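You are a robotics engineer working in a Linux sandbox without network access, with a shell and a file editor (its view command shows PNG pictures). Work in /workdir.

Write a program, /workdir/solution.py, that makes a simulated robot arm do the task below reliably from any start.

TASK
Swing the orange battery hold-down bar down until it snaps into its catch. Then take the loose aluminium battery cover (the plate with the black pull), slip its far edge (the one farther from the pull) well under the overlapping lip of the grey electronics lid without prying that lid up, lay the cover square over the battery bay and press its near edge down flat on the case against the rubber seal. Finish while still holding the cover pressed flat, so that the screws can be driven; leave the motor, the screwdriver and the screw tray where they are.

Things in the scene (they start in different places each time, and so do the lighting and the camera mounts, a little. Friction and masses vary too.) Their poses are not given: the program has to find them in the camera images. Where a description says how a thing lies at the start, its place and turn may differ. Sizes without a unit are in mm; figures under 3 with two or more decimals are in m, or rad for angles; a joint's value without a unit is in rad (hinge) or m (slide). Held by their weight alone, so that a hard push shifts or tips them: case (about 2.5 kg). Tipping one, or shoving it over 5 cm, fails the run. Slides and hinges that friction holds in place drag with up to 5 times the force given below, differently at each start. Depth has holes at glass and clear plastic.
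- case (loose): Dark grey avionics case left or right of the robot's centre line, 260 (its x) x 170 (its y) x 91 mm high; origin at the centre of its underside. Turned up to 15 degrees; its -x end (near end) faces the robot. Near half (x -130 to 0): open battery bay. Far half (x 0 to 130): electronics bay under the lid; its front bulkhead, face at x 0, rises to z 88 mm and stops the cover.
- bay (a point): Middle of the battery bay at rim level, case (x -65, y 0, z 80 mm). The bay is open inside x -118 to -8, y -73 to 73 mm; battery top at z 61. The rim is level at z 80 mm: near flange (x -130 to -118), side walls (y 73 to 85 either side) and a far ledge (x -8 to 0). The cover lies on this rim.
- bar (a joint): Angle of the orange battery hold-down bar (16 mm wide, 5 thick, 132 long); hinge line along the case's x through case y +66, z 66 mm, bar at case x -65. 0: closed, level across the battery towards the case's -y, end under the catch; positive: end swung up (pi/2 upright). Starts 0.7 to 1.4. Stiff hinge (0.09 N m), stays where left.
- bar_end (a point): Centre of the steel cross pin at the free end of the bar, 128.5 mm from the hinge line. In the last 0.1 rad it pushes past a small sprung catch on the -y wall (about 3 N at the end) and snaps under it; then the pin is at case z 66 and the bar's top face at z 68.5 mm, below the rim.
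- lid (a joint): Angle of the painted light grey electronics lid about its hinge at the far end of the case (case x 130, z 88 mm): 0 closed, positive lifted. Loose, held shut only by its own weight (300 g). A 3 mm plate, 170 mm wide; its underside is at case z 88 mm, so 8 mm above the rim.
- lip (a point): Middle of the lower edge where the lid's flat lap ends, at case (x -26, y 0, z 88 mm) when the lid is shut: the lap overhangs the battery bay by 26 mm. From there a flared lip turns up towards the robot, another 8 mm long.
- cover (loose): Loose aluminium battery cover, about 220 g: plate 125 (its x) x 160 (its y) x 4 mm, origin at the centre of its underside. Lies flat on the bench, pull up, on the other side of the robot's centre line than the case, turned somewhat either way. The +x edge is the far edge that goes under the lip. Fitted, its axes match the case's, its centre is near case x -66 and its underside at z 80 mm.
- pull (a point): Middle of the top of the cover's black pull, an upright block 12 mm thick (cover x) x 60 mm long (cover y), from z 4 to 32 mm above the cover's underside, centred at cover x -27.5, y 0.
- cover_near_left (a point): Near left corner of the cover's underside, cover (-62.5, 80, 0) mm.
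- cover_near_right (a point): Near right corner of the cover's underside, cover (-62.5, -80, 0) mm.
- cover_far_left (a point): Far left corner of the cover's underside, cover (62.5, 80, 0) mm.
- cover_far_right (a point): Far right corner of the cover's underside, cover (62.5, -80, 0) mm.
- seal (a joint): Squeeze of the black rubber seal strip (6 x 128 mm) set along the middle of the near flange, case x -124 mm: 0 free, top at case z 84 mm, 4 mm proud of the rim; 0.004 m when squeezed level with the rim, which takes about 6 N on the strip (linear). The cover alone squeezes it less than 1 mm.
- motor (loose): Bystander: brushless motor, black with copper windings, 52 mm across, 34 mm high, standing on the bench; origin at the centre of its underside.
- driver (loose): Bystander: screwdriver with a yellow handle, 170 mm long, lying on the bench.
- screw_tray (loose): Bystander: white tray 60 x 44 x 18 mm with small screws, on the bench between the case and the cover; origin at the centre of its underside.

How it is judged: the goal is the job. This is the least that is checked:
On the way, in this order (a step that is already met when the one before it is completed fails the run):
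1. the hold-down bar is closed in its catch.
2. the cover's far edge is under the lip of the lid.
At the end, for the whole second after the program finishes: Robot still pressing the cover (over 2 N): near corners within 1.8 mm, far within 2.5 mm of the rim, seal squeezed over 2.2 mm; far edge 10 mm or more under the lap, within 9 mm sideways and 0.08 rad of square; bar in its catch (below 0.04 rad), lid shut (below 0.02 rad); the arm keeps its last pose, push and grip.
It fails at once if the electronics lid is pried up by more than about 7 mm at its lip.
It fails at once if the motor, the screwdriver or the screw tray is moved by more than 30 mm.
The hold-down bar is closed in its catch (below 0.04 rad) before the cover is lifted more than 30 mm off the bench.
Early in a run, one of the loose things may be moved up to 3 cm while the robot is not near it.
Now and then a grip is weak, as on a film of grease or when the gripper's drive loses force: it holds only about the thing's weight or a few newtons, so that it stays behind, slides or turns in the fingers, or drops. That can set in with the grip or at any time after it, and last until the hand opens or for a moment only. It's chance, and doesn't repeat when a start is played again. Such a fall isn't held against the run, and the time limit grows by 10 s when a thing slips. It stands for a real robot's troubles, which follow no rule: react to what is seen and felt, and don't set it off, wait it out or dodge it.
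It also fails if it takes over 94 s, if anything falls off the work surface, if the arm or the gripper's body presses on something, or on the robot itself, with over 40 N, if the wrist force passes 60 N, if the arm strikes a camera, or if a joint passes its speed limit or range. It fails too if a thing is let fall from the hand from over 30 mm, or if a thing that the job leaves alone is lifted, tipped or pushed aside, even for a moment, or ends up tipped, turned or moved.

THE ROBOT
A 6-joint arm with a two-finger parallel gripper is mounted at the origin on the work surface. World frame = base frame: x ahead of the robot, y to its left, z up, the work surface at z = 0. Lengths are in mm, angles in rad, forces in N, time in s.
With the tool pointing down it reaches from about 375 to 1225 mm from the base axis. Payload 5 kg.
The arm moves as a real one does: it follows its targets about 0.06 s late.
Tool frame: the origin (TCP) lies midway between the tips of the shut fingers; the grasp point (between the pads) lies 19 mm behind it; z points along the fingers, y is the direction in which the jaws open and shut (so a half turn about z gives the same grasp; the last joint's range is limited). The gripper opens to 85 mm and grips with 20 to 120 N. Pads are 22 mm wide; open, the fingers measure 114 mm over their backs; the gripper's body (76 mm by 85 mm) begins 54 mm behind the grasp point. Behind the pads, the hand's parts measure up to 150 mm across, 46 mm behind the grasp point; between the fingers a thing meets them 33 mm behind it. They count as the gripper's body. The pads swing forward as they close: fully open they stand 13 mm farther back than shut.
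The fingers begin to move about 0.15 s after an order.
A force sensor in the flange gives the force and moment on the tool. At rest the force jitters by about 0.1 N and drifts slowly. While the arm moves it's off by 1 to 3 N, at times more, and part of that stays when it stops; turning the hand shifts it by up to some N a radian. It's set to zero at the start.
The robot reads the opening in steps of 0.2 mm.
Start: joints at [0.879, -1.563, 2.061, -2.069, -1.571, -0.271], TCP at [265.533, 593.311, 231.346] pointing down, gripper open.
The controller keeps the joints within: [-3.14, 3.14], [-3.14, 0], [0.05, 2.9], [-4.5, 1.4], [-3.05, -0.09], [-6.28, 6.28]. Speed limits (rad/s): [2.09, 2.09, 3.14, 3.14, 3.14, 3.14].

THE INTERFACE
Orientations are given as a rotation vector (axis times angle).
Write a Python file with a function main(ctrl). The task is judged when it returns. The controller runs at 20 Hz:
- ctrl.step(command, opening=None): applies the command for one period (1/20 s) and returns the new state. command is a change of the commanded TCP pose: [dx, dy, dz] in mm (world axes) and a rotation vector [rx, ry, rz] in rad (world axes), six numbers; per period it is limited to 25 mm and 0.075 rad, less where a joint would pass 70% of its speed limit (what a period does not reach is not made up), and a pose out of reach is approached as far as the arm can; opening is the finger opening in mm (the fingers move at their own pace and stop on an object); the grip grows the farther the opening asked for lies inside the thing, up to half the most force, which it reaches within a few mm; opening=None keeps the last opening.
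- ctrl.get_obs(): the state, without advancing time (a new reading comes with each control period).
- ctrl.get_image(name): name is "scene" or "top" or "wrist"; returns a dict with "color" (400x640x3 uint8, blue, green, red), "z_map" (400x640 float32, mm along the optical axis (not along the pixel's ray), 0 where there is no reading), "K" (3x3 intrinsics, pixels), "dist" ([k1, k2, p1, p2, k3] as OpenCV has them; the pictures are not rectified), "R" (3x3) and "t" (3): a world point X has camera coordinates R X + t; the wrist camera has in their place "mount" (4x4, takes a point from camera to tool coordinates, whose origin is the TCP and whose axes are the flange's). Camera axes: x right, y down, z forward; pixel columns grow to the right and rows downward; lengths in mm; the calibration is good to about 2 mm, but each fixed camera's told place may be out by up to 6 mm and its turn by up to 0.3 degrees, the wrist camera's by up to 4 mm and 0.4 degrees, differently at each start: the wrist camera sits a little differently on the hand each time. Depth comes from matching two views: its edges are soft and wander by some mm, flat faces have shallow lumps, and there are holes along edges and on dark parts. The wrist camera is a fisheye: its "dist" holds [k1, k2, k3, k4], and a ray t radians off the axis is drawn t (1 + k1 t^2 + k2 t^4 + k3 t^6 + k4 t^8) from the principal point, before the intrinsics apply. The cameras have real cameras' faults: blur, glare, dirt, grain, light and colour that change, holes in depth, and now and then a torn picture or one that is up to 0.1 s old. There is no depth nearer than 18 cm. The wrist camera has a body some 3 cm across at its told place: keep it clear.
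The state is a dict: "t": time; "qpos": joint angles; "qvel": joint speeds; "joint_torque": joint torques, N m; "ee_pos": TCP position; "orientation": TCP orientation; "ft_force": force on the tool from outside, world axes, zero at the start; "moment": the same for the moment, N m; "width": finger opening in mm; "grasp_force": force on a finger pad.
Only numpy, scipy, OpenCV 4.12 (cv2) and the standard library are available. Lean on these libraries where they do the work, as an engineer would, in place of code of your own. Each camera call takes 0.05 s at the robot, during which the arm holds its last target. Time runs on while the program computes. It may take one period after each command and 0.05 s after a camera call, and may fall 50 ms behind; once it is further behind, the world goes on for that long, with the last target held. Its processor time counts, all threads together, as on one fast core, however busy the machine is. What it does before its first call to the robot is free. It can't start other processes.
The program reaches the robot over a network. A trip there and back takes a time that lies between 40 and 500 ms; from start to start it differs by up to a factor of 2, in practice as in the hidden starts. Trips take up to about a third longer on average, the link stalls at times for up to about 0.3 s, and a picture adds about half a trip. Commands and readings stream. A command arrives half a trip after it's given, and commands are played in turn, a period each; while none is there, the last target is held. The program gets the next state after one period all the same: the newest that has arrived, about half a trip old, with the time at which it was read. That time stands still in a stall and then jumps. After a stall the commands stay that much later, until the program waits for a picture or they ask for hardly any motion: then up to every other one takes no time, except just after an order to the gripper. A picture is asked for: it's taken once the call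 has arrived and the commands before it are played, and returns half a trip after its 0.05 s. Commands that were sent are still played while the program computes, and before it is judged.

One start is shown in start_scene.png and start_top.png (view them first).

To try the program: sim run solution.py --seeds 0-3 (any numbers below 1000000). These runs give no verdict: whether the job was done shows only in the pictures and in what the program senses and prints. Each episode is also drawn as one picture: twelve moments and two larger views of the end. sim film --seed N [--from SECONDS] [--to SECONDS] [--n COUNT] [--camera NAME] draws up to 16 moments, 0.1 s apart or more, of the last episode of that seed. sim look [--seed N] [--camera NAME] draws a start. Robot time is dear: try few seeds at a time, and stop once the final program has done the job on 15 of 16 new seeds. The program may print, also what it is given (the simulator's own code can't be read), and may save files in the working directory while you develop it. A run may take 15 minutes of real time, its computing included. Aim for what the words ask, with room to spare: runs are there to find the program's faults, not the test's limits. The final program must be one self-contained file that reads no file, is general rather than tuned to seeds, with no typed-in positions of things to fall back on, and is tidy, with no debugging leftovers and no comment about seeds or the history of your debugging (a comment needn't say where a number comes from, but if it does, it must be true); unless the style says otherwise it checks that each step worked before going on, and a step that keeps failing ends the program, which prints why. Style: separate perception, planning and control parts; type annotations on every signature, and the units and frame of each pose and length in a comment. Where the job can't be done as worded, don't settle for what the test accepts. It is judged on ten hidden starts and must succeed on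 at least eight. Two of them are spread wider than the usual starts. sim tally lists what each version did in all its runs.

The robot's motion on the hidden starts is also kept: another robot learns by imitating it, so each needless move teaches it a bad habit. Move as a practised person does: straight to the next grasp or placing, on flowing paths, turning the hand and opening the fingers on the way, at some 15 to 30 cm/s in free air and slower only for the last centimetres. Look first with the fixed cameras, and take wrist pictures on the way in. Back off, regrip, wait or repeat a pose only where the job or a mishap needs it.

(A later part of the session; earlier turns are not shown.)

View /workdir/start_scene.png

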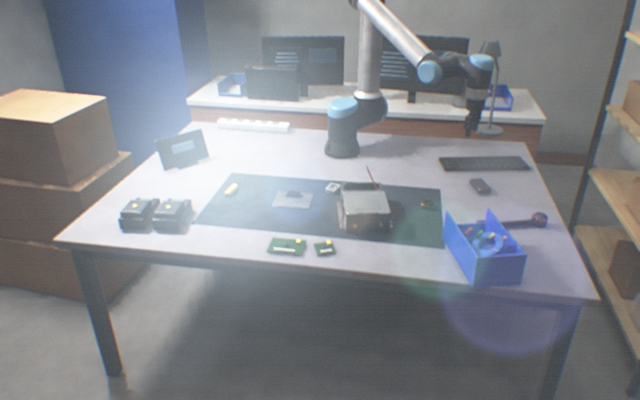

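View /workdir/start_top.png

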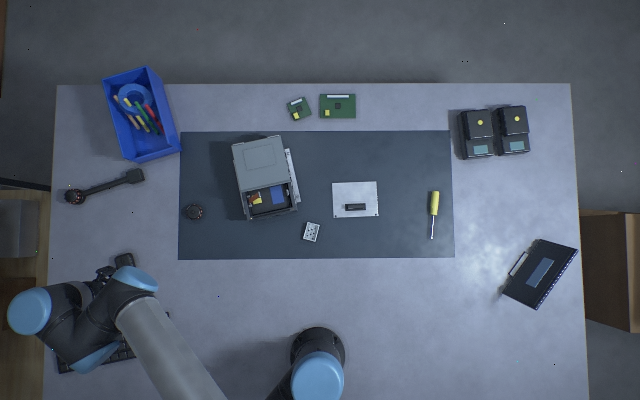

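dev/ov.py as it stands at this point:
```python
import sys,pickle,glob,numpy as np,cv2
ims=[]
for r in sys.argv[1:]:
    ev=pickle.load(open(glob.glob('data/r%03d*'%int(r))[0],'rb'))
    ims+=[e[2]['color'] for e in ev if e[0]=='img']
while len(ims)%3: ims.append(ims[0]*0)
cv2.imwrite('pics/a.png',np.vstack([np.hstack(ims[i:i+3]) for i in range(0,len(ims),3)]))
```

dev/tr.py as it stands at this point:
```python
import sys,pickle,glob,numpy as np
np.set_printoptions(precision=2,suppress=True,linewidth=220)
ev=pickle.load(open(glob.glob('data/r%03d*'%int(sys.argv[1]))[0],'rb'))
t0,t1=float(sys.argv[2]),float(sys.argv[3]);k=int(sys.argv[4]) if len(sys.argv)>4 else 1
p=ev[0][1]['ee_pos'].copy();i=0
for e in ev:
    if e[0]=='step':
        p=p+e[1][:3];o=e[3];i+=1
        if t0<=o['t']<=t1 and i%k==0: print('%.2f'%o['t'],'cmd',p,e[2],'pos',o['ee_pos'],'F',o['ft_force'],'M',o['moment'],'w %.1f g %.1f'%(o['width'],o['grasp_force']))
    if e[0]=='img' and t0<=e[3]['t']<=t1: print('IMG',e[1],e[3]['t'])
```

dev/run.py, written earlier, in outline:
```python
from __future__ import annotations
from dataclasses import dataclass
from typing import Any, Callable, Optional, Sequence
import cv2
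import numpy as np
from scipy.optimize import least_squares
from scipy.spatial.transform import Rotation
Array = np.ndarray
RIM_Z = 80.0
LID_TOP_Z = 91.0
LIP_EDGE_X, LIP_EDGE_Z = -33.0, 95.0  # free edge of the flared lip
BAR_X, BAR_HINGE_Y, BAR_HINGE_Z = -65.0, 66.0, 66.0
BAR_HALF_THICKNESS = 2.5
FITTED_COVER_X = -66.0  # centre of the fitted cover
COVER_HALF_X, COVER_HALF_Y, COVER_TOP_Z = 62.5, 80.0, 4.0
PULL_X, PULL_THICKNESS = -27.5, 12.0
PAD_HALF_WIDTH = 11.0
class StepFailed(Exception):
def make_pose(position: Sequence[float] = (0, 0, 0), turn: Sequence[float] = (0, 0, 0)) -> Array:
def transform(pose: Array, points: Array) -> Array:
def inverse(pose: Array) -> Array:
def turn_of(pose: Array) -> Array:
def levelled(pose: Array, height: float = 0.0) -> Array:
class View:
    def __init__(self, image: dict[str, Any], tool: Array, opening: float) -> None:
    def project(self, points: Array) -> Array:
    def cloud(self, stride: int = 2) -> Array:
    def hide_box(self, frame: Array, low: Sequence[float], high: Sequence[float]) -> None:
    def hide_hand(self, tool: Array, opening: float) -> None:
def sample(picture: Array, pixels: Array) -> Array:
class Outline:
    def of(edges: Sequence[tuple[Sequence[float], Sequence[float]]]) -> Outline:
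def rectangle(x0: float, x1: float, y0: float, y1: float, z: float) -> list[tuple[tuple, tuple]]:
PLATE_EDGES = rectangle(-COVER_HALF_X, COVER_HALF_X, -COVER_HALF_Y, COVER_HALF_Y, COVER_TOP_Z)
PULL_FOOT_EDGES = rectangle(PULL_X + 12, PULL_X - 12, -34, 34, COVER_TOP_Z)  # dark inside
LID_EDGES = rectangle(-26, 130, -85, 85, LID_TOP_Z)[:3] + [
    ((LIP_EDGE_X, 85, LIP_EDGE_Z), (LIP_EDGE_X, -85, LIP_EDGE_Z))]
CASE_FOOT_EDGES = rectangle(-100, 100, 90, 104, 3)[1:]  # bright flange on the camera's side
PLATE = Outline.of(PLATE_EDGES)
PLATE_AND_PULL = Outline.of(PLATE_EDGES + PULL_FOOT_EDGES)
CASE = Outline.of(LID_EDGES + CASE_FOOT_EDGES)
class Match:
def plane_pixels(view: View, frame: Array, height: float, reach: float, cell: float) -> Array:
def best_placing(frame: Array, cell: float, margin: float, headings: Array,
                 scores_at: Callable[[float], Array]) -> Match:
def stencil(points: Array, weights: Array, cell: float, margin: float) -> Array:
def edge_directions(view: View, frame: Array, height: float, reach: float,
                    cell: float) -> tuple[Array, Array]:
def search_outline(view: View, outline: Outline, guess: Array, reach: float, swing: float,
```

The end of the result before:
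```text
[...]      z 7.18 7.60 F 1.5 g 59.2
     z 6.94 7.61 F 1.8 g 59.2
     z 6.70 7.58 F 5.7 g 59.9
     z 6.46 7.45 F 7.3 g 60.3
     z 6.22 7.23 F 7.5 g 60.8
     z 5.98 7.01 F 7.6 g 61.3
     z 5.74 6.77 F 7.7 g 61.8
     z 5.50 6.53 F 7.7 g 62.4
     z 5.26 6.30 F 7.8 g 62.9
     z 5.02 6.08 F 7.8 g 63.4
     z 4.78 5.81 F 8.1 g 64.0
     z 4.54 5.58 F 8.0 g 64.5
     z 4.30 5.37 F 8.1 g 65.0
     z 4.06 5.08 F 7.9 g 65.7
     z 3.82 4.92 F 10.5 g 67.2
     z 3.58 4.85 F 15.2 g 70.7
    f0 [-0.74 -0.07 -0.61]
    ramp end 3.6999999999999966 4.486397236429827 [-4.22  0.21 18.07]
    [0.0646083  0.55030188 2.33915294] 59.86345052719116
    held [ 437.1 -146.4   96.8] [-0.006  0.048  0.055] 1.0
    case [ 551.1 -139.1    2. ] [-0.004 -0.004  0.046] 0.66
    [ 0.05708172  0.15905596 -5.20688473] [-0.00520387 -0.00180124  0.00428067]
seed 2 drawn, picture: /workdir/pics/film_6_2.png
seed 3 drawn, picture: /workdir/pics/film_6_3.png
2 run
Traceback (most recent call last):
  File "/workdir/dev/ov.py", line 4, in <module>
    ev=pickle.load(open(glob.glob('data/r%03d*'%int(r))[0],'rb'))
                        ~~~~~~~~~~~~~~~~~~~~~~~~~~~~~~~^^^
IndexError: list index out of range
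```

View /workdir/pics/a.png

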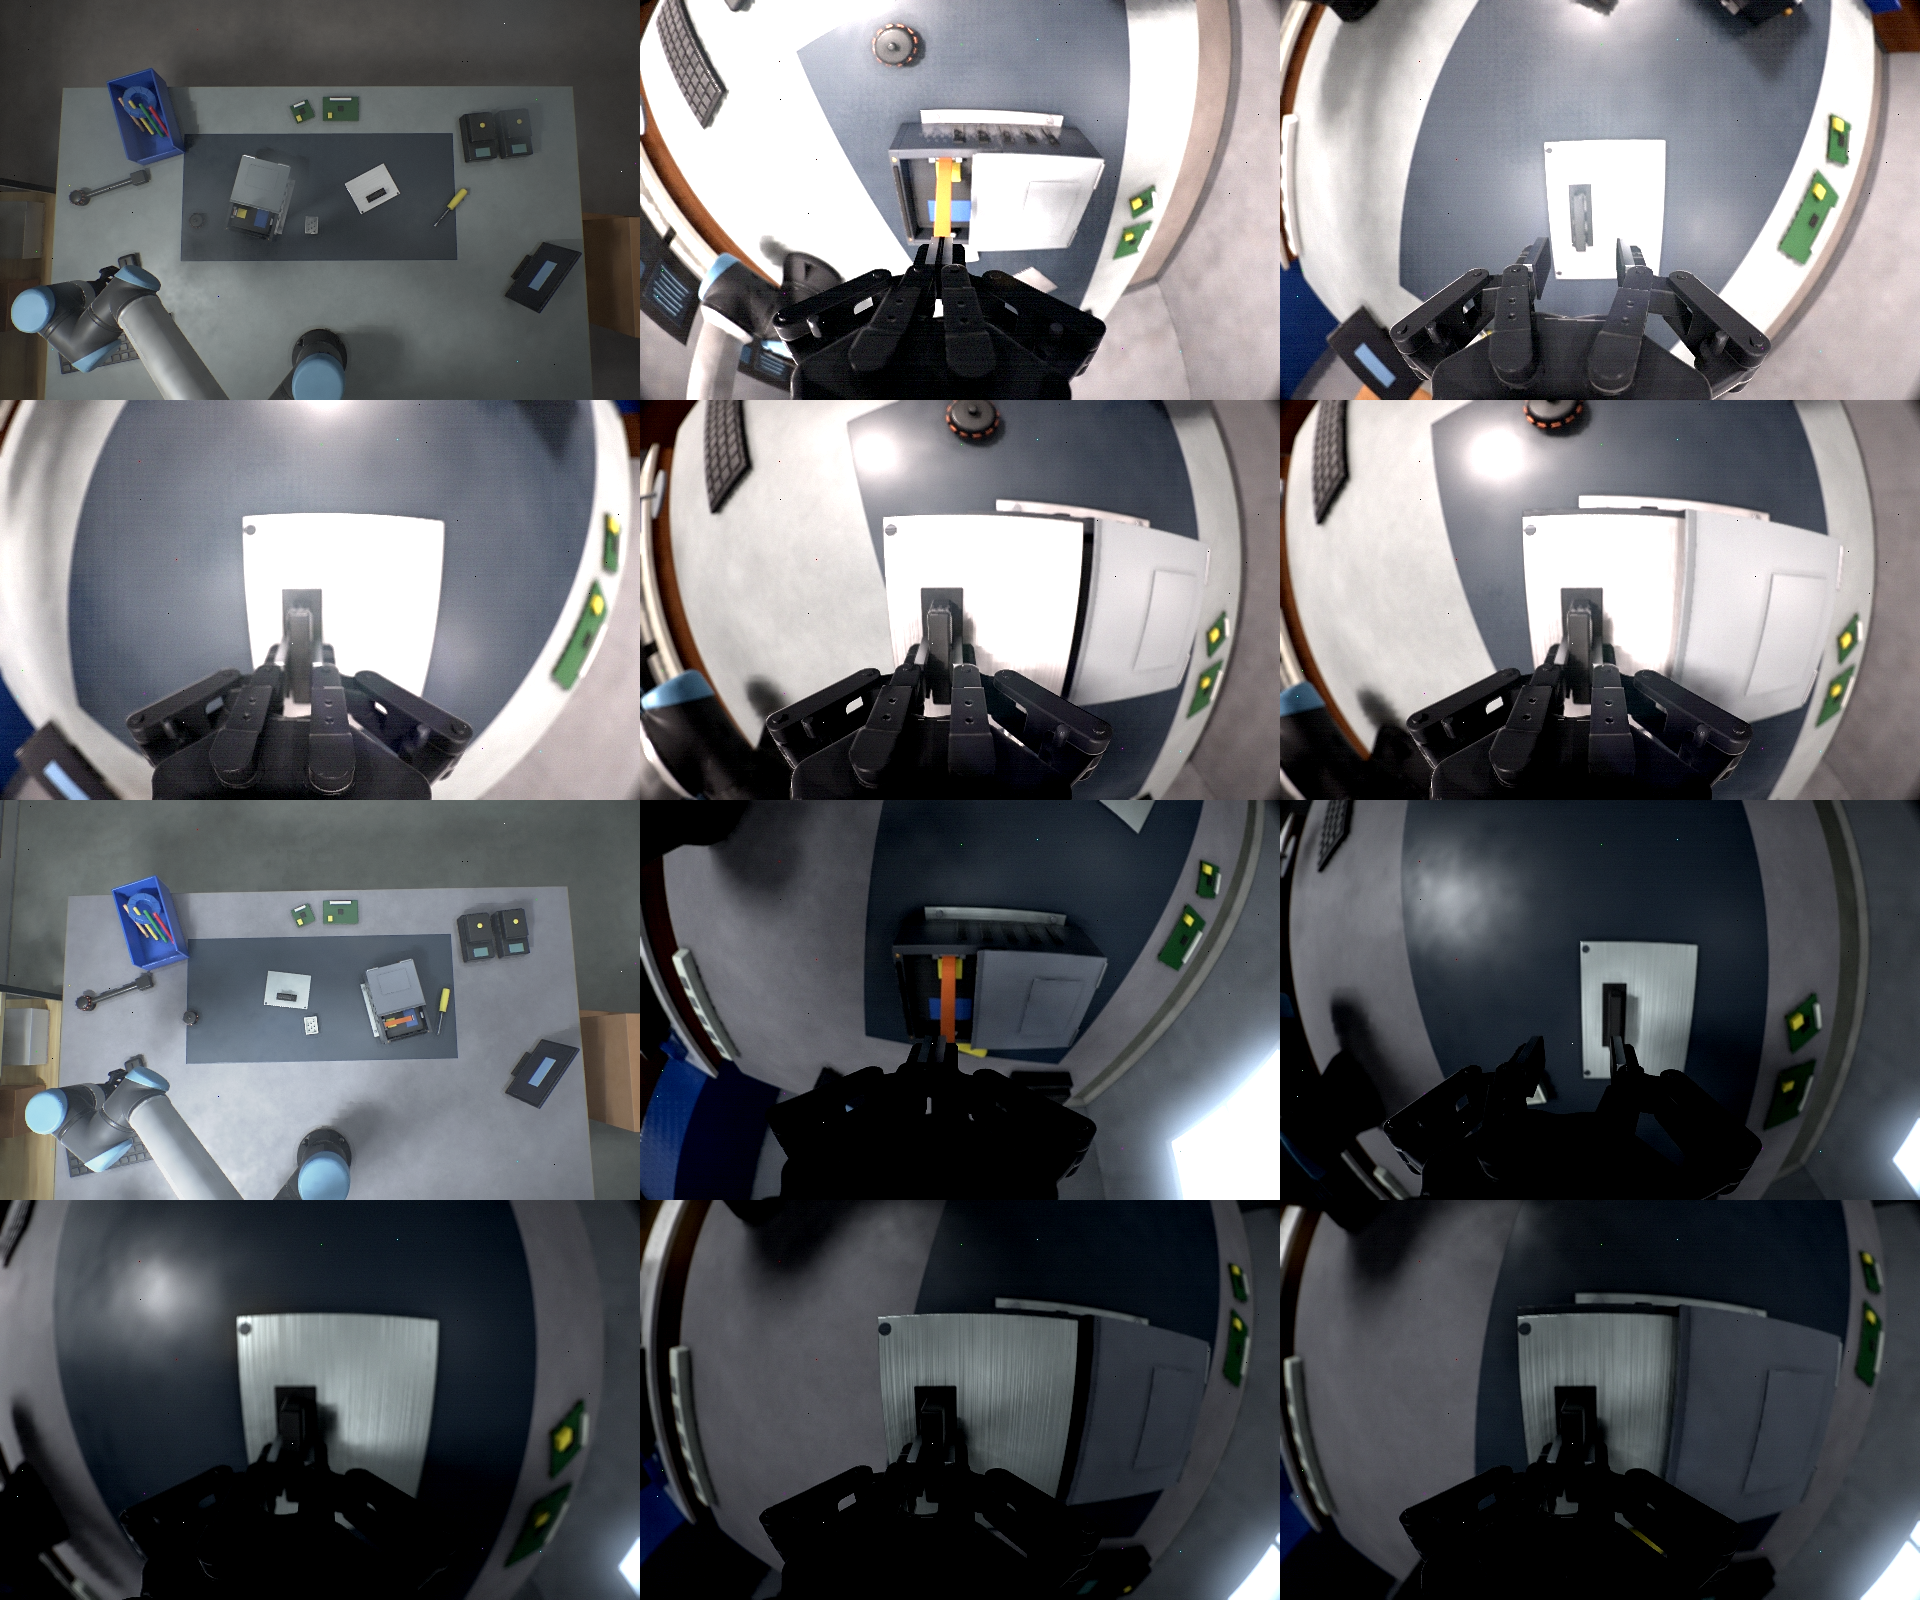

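```bash
cd /workdir; sim film --seed 3 --from 24 --to 29.1 --n 16 --camera wrist; python3 dev/ov.py 2
```

```text
picture: /workdir/pics/part_0_3.png
```

View /workdir/pics/part_0_3.png

View /workdir/pics/a.png

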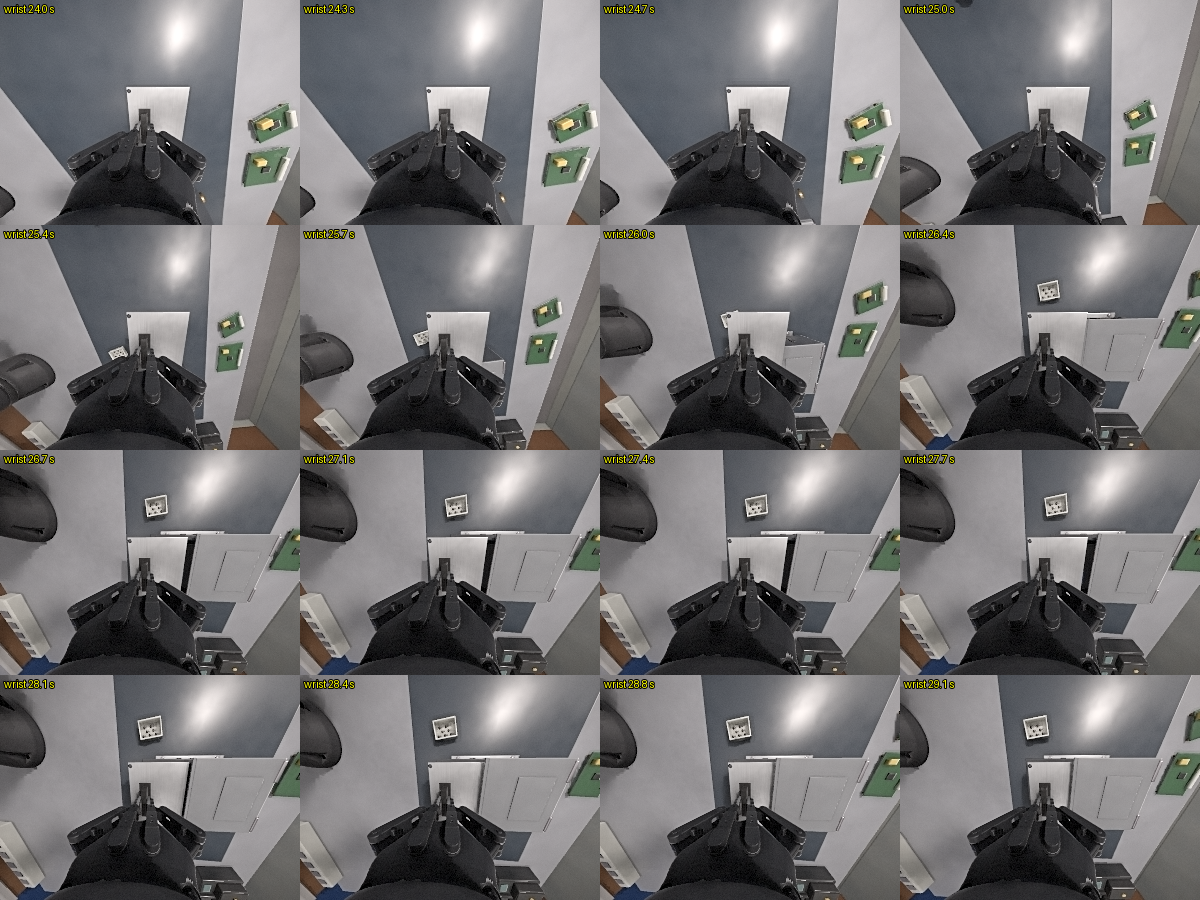

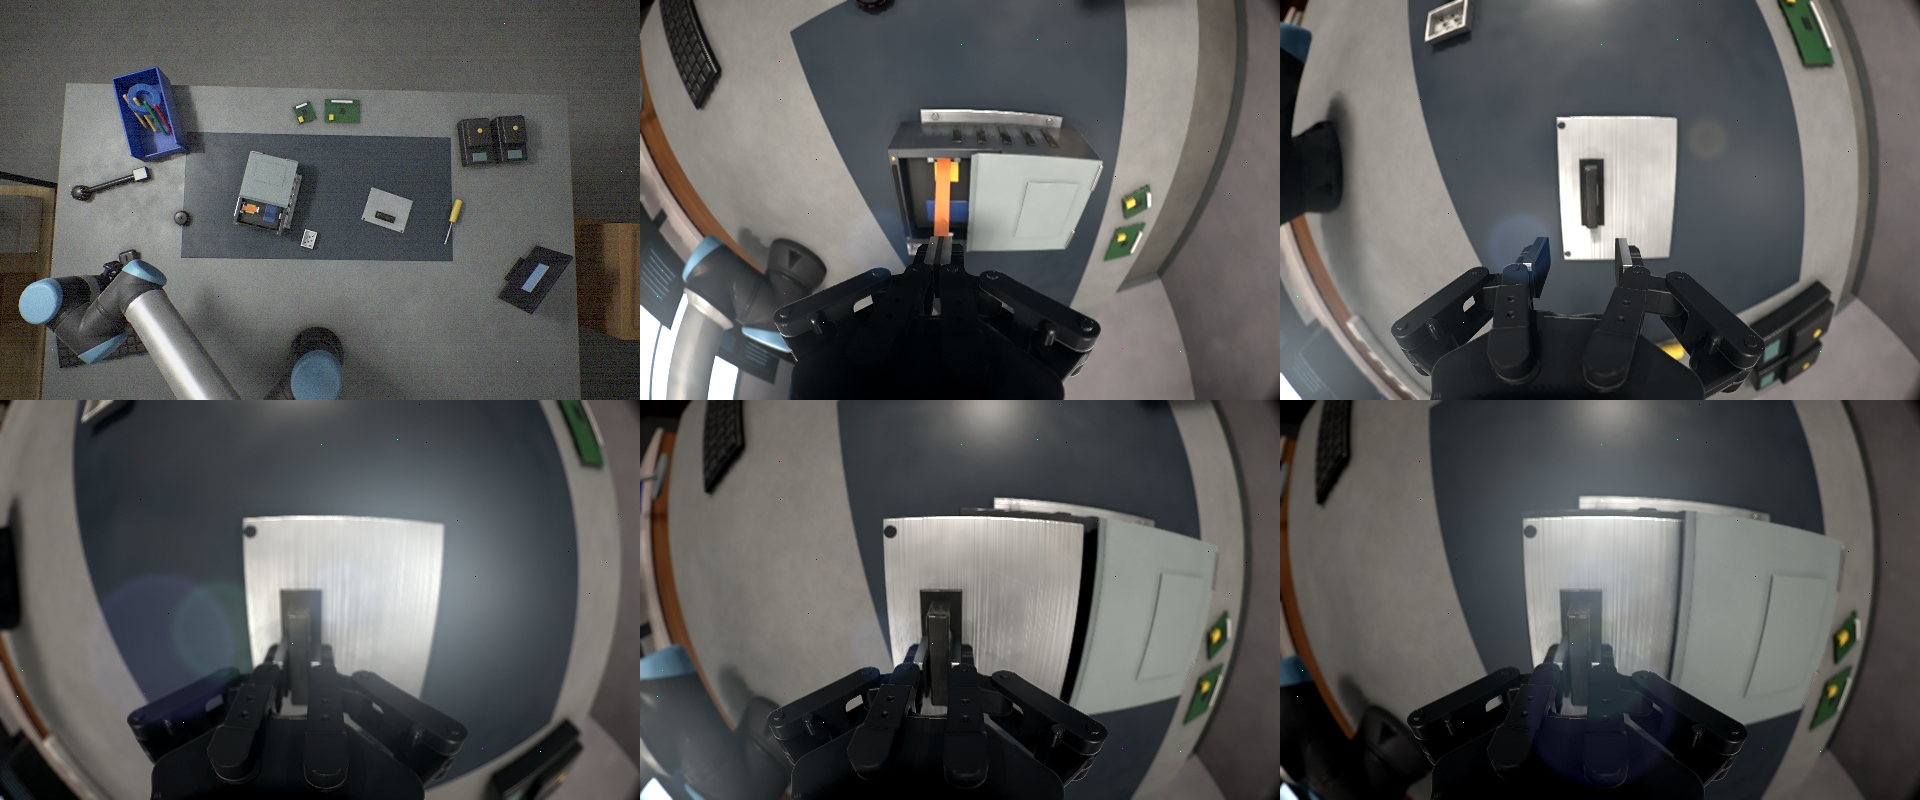

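```bash
cd /workdir; python3 dev/tr.py 2 11.0 13.6 1 | cut -c1-8,30-200; cat > dev/cal.py <<'E'
import sys,pickle,glob; sys.path.insert(0,'dev')
from run import *
import run
np.set_printoptions(precision=3,suppress=True,linewidth=200)
def views(r):
    ev=pickle.load(open(glob.glob('data/r%03d*'%r)[0],'rb'))
    return [(View(e[2],make_pose(e[3]['ee_pos'],e[3]['orientation']),e[3]['width']),make_pose(e[3]['ee_pos'],e[3]['orientation']),e[2]) for e in ev if e[0]=='img']
out=[]
def draw(im,v,O,pose,box):
    I=np.clip(im['color']*(200/np.percentile(im['color'][100:300,200:500],95)),0,255).astype(np.uint8)
    I=cv2.resize(I,None,fx=4,fy=4,interpolation=cv2.INTER_CUBIC)
    for o,p in zip(O,pose):
        for q in v.project(transform(p,o.points)): cv2.circle(I,tuple(np.round((q+.5)*4-.5).astype(int)),1,(0,0,255),-1)
    return I[box[0]*4:box[1]*4,box[2]*4:box[3]*4]
for r in (1,2):
    V=views(r); c=survey_case(V[0][0]); c=locate_case(V[1][0],c.pose)
    a=draw(V[1][2],V[1][0],[CASE],[c.pose],(90,320,240,480))
    c=locate_case(V[4][0],levelled(c.pose)); h=fit_outline(V[4][0],PLATE,V[4][1]@inverse(hand_pose(np.eye(4),(PULL_X,0,6))),(4,5,4,.01,.01,.01))
    out.append(np.hstack([a,draw(V[4][2],V[4][0],[CASE,PLATE_AND_PULL],[c.pose,h.pose],(90,320,230,590))]))
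cv2.imwrite('pics/a.png',np.vstack(out))
E
python3 dev/cal.py
```

View /workdir/pics/a.png

```text
11.03 cm 7.5 ] 13.0 pos [ 501.55 -236.42    7.4 ] F [ 0.25 -0.28  0.28] M [-0.   -0.01 -0.  ] w 41.9 g 0.0
11.07 cm 7.5 ] 13.0 pos [ 501.59 -236.43    7.46] F [ 0.44 -0.29  0.08] M [-0.01 -0.   -0.  ] w 40.7 g 0.0
11.12 cm 7.5 ] 13.0 pos [ 501.6  -236.46    7.48] F [ 0.13 -0.22 -0.04] M [-0.02  0.    0.01] w 34.9 g 0.0
11.17 cm 7.5 ] 13.0 pos [ 501.59 -236.45    7.5 ] F [ 0.15 -0.23  0.02] M [-0.01  0.01  0.  ] w 27.5 g 0.0
11.22 cm 7.5 ] 13.0 pos [ 501.6  -236.46    7.51] F [ 0.47 -0.33 -0.04] M [-0.02  0.01  0.02] w 18.7 g 0.0
11.28 cm 7.5 ] 11.5 pos [ 501.58 -236.44    7.5 ] F [0.25 0.04 0.3 ] M [-0.01 -0.02 -0.  ] w 13.1 g 0.0
11.33 cm 7.5 ] 11.5 pos [ 501.59 -236.45    7.51] F [ 0.16 -0.    0.02] M [ 0.    0.02 -0.02] w 13.0 g 0.0
11.35 cm 7.5 ] 11.5 pos [ 501.6  -236.46    7.51] F [ 0.37 -0.25  0.2 ] M [-0.01 -0.01  0.  ] w 13.0 g 0.0
11.37 cm 7.5 ] 11.5 pos [ 501.6  -236.43    7.5 ] F [ 0.4  -0.3   0.19] M [ 0.    0.02 -0.  ] w 13.0 g 0.0
11.42 cm 7.5 ] 11.5 pos [ 501.62 -236.46    7.53] F [ 0.45 -0.13  0.1 ] M [-0.    0.   -0.01] w 13.0 g 0.0
11.52 cm 7.5 ] 11.5 pos [ 501.6  -236.43    7.51] F [ 0.37 -0.26  0.1 ] M [-0.03  0.02 -0.  ] w 13.0 g 0.0
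11.58 cm 7.5 ] 11.5 pos [ 501.6  -236.46    7.52] F [ 0.48 -0.34 -0.  ] M [ 0.01  0.   -0.  ] w 13.0 g 0.0
11.62 cm 7.5 ] 11.5 pos [ 501.61 -236.46    7.52] F [ 0.34 -0.15  0.09] M [-0.01  0.    0.  ] w 13.0 g 0.0
11.63 cm 7.5 ] 11.5 pos [ 501.61 -236.45    7.51] F [ 0.14 -0.21  0.08] M [-0.   -0.01 -0.02] w 13.0 g 0.0
11.68 cm 7.5 ] 11.5 pos [ 501.61 -236.45    7.51] F [ 0.23 -0.4   0.08] M [-0.01  0.01  0.  ] w 13.0 g 0.0
11.75 cm 7.5 ] 11.5 pos [ 501.61 -236.46    7.5 ] F [ 0.33 -0.29  0.19] M [-0.02  0.01 -0.01] w 13.0 g 0.0
11.83 cm 7.5 ] 11.5 pos [ 501.62 -236.47    7.53] F [ 0.28 -0.1   0.95] M [ 0.03 -0.01 -0.  ] w 11.7 g 12.6
11.88 cm 7.5 ] 11.5 pos [ 501.65 -236.48    7.56] F [ 0.26 -0.09  0.73] M [ 0.02 -0.04  0.01] w 11.7 g 12.6
11.93 cm 7.5 ] 11.5 pos [ 501.63 -236.47    7.54] F [ 0.29 -0.15  0.86] M [ 0.02 -0.04  0.  ] w 11.7 g 12.6
11.97 cm 7.5 ] 11.0 pos [ 501.65 -236.49    7.56] F [ 0.45 -0.06  0.87] M [ 0.01 -0.02 -0.  ] w 11.7 g 12.6
12.01 cm 7.5 ] 11.0 pos [ 501.63 -236.46    7.53] F [ 0.26 -0.11  0.88] M [-0.01 -0.03  0.02] w 11.7 g 12.6
12.06 cm 7.5 ] 11.0 pos [ 501.63 -236.46    7.53] F [ 0.14 -0.16  0.64] M [ 0.02 -0.02  0.01] w 11.7 g 12.6
12.10 cm 7.5 ] 11.0 pos [ 501.63 -236.47    7.53] F [ 0.39 -0.07  0.79] M [ 0.01 -0.02 -0.  ] w 11.7 g 12.6
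12.15 cm 7.5 ] 11.0 pos [ 501.63 -236.46    7.53] F [0.3  0.06 1.  ] M [ 0.01 -0.03 -0.  ] w 11.7 g 12.6
12.22 cm 7.5 ] 11.0 pos [ 501.64 -236.47    7.54] F [ 0.27 -0.11  0.62] M [ 0.02 -0.03 -0.01] w 11.7 g 12.6
12.28 cm 7.5 ] 11.0 pos [ 501.64 -236.46    7.54] F [ 0.25 -0.08  0.82] M [ 0.02 -0.04  0.01] w 11.7 g 12.6
12.33 cm 7.5 ] 11.0 pos [ 501.62 -236.45    7.53] F [ 0.31 -0.05  0.66] M [ 0.02 -0.02  0.01] w 11.7 g 12.6
12.38 cm 7.5 ] 11.0 pos [ 501.64 -236.46    7.54] F [ 0.2  -0.14  0.73] M [ 0.01 -0.03 -0.01] w 11.7 g 12.6
12.43 cm 7.5 ] 11.0 pos [ 501.64 -236.47    7.55] F [0.33 0.15 0.63] M [ 0.02 -0.03  0.01] w 11.7 g 12.6
12.47 cm 7.5 ] 11.0 pos [ 501.63 -236.47    7.53] F [ 0.07 -0.29  1.35] M [0.   0.03 0.  ] w 11.5 g 23.2
12.52 cm 7.5 ] 11.0 pos [ 501.65 -236.5     7.56] F [0.02 0.16 1.65] M [0.08 0.03 0.01] w 11.5 g 25.1
12.57 cm 7.5 ] 11.0 pos [ 501.65 -236.48    7.56] F [0.23 0.02 1.44] M [0.06 0.02 0.01] w 11.5 g 25.1
12.62 cm 7.5 ] 11.0 pos [ 501.65 -236.48    7.56] F [0.13 0.16 1.61] M [0.05 0.04 0.  ] w 11.5 g 25.1
12.68 cm 7.5 ] 10.0 pos [ 501.65 -236.5     7.56] F [0.12 0.14 1.57] M [0.05 0.02 0.02] w 11.5 g 25.1
12.72 cm 7.5 ] 10.0 pos [ 501.65 -236.48    7.57] F [0.24 0.06 1.59] M [ 0.05  0.03 -0.  ] w 11.5 g 25.1
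12.78 cm 7.5 ] 10.0 pos [ 501.65 -236.48    7.55] F [0.15 0.2  1.49] M [0.07 0.03 0.  ] w 11.5 g 25.1
12.82 cm 7.5 ] 10.0 pos [ 501.64 -236.47    7.55] F [0.09 0.03 1.78] M [0.09 0.02 0.01] w 11.5 g 25.1
12.87 cm 7.5 ] 10.0 pos [ 501.65 -236.48    7.56] F [0.04 0.23 1.79] M [0.07 0.02 0.02] w 11.5 g 25.1
12.92 cm 7.5 ] 10.0 pos [ 501.64 -236.49    7.56] F [0.07 0.11 1.61] M [0.06 0.03 0.  ] w 11.5 g 25.1
12.98 cm 7.5 ] 10.0 pos [ 501.65 -236.49    7.57] F [0.05 0.03 1.35] M [0.05 0.03 0.01] w 11.5 g 25.1
13.03 cm 7.5 ] 10.0 pos [ 501.66 -236.49    7.57] F [0.28 0.04 1.42] M [ 0.06  0.02 -0.01] w 11.5 g 25.1
13.07 cm 7.5 ] 10.0 pos [ 501.66 -236.49    7.57] F [ 0.18 -0.08  1.85] M [0.07 0.03 0.01] w 11.5 g 25.1
13.12 cm 7.5 ] 10.0 pos [ 501.65 -236.49    7.57] F [0.15 0.27 1.62] M [0.08 0.04 0.01] w 11.5 g 25.1
13.17 cm 7.5 ] 10.0 pos [ 501.66 -236.5     7.57] F [-2.29  2.41 12.35] M [ 0.65  0.69 -0.01] w 11.2 g 41.1
13.22 cm 7.5 ] 10.0 pos [ 501.71 -236.53    7.63] F [-0.24  0.47  3.07] M [0.16 0.11 0.  ] w 11.0 g 50.1
13.28 cm 7.5 ] 10.0 pos [ 501.71 -236.53    7.63] F [-0.05  0.22  2.96] M [0.13 0.07 0.01] w 11.0 g 50.1
13.32 cm 7.5 ] 10.0 pos [ 501.72 -236.53    7.63] F [-0.1   0.35  3.02] M [0.12 0.08 0.01] w 11.0 g 50.1
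13.37 cm 7.5 ] 9.0 pos [ 501.73 -236.54    7.64] F [-0.28  0.36  3.01] M [0.11 0.09 0.03] w 11.0 g 50.1
13.42 cm 7.5 ] 9.0 pos [ 501.71 -236.54    7.63] F [-0.28  0.27  2.99] M [0.12 0.08 0.03] w 11.0 g 50.1
13.47 cm 7.5 ] 9.0 pos [ 501.71 -236.52    7.62] F [-0.3   0.37  2.92] M [0.12 0.06 0.  ] w 11.0 g 50.1
13.50 cm 7.5 ] 9.0 pos [ 501.71 -236.55    7.63] F [-0.1   0.28  3.06] M [0.12 0.06 0.02] w 11.0 g 50.1
13.55 cm 7.5 ] 9.0 pos [ 501.7  -236.53    7.62] F [-0.13  0.27  2.84] M [0.11 0.07 0.01] w 11.0 g 50.1
```

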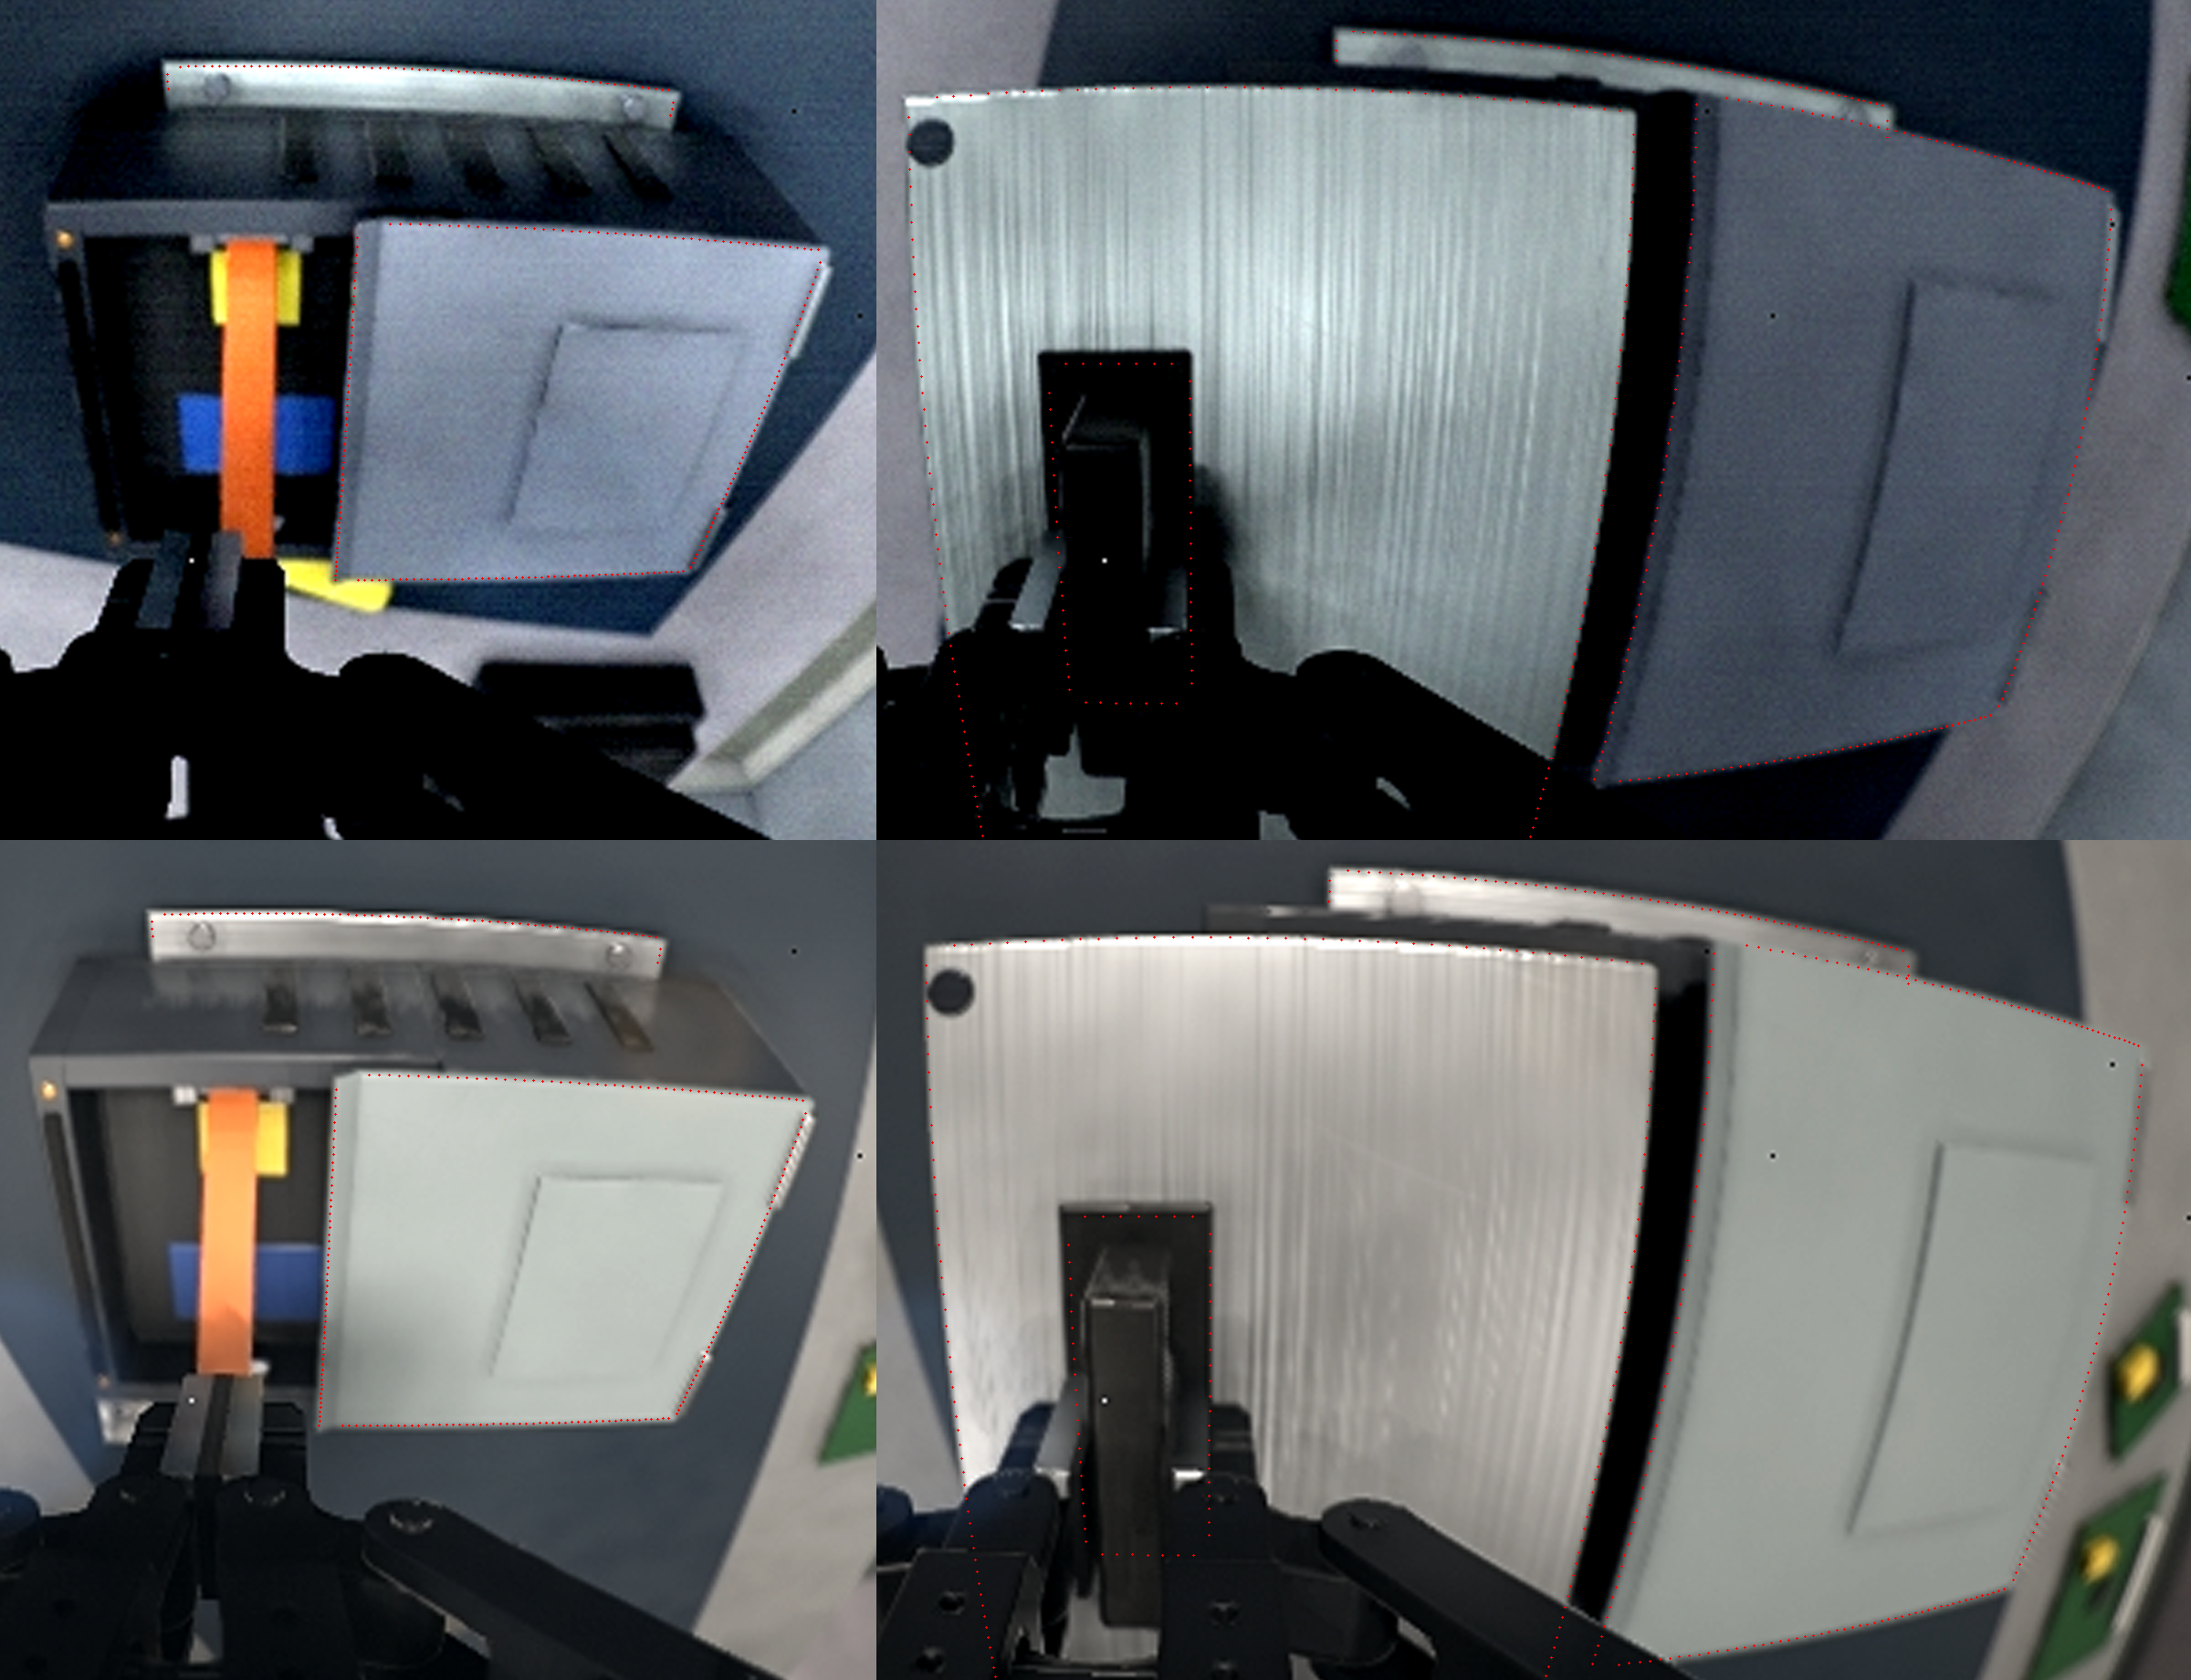

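```bash
cd /workdir; cat > dev/cal2.py <<'E'
import sys,pickle,glob; sys.path.insert(0,'dev')
from run import *
np.set_printoptions(precision=2,suppress=True,linewidth=200)
def views(r):
    ev=pickle.load(open(glob.glob('data/r%03d*'%r)[0],'rb'))
    return [(View(e[2],make_pose(e[3]['ee_pos'],e[3]['orientation']),e[3]['width']),make_pose(e[3]['ee_pos'],e[3]['orientation']),e[2]) for e in ev if e[0]=='img']
PP=Outline.of(PLATE_EDGES+rectangle(PULL_X+12.5,PULL_X-12.5,-36,36,5))
for r in (0,1,2):
    V=views(r); c=survey_case(V[0][0]); c=locate_case(V[1][0],c.pose); c0=levelled(c.pose)
    c1=levelled(locate_case(V[4][0],c0).pose)
    gh=V[3][1][2,3]
    held=inverse(hand_pose(np.eye(4),(PULL_X,0,gh)))
    items=[]
    def add(i,O,pose,kind):
        v=V[i][0]; f=fit_outline(v,O,pose,(5,5,4,.007,.007,.02)); e,n,fo,_=find_edges(v,O,f.pose,3); items.append((i,O,kind,e,n,fo))
    add(1,CASE,c0,'c');add(4,CASE,c1,'c');add(3,PP,V[3][1]@held,'h');add(4,PP,V[4][1]@held,'h')
    k0=levelled(locate_cover(V[2][0],V[3][1]@held).pose); add(2,PP,k0,'k')
    def res(p,split=False):
        out=[]
        for j,(i,O,kind,e,n,fo) in enumerate(items):
            v,T,im=V[i]; v.camera=T@im['mount']@make_pose(p[:3],p[3:6]*.002)
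            pose={'c':c1@make_pose((p[6],p[7],0),(0,0,p[8]*.01)),'h':T@held@make_pose((0,p[9],0)),'k':k0@make_pose((p[10],p[11],0),(0,0,p[12]*.01))}[kind]
            m=np.sum((v.project(transform(pose,O.points))-e)*n,1)-p[13+j]
            out.append([round(float(np.median(m[fo&(O.side==s)])),2) if (fo&(O.side==s)).sum()>2 else None for s in np.unique(O.side)] if split else m[fo])
        return out if split else np.concatenate(out+[p[:6]/2.5,(p[13:]-.3)/.3])
    s=least_squares(res,np.zeros(18),loss='soft_l1',f_scale=.5)
    print(r,'mount',s.x[:6],'case',s.x[6:9],'y',s.x[9],'bloom',s.x[13:])
    for it,o in zip(items,res(s.x,True)): print('  ',it[0],it[2],o)
E
python3 dev/cal2.py
```

```text
0 mount [ 0.6   0.45  1.38  3.93 -4.72 -0.3 ] case [-2.67  1.37 -0.15] y 0.6468558996890895 bloom [ 0.41 -0.17  1.13 -0.17  0.77]
   1 c [-0.09, 0.27, 0.39, -0.18, 0.83, -0.35, 0.3]
   4 c [-0.46, 0.53, -0.21, 0.31, None, 0.03, -0.12]
   3 h [None, -0.08, 0.17, 0.11, None, -0.41, 0.03, -0.91]
   4 h [None, 0.19, -0.26, 0.25, None, -0.24, 0.1, -0.7]
   2 k [0.27, -0.03, 0.09, 0.02, -0.79, -0.21, 0.06, -0.22]
1 mount [ 3.82  1.31  1.33  6.35 -2.89 -0.21] case [ 1.46  1.78 -0.17] y 1.33351588156839 bloom [ 0.11 -0.18  0.05 -0.46 -0.09]
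   1 c [-0.13, 0.26, 0.41, 0.16, 0.63, -0.7, -0.09]
   4 c [-0.45, 1.09, -0.21, 0.15, None, 0.03, 0.1]
   3 h [None, 0.01, -0.21, 0.5, None, -0.47, -0.16, -0.63]
   4 h [None, 0.1, 0.11, -0.22, None, -0.19, -0.19, -0.32]
   2 k [-0.03, 0.01, -0.04, -0.01, None, 0.09, -0.18, -0.13]
2 mount [ 1.62 -1.1  -0.74  2.56 -6.64 -3.22] case [-2.17  3.3   0.32] y 1.30090538087474 bloom [ 0.4  -0.08  0.21 -0.07  0.12]
   1 c [-0.18, 0.15, 0.35, -0.09, 0.26, -0.34, 0.2]
   4 c [-0.07, -0.13, -0.16, 0.23, None, 0.06, -0.46]
   3 h [None, -0.17, 0.24, 0.12, None, -0.84, -0.05, -0.42]
   4 h [None, 0.26, -0.11, -0.13, None, -0.49, 2.04, -0.6]
   2 k [0.56, -0.01, 0.15, 0.01, -1.03, -0.26, -0.05, -0.22]
```

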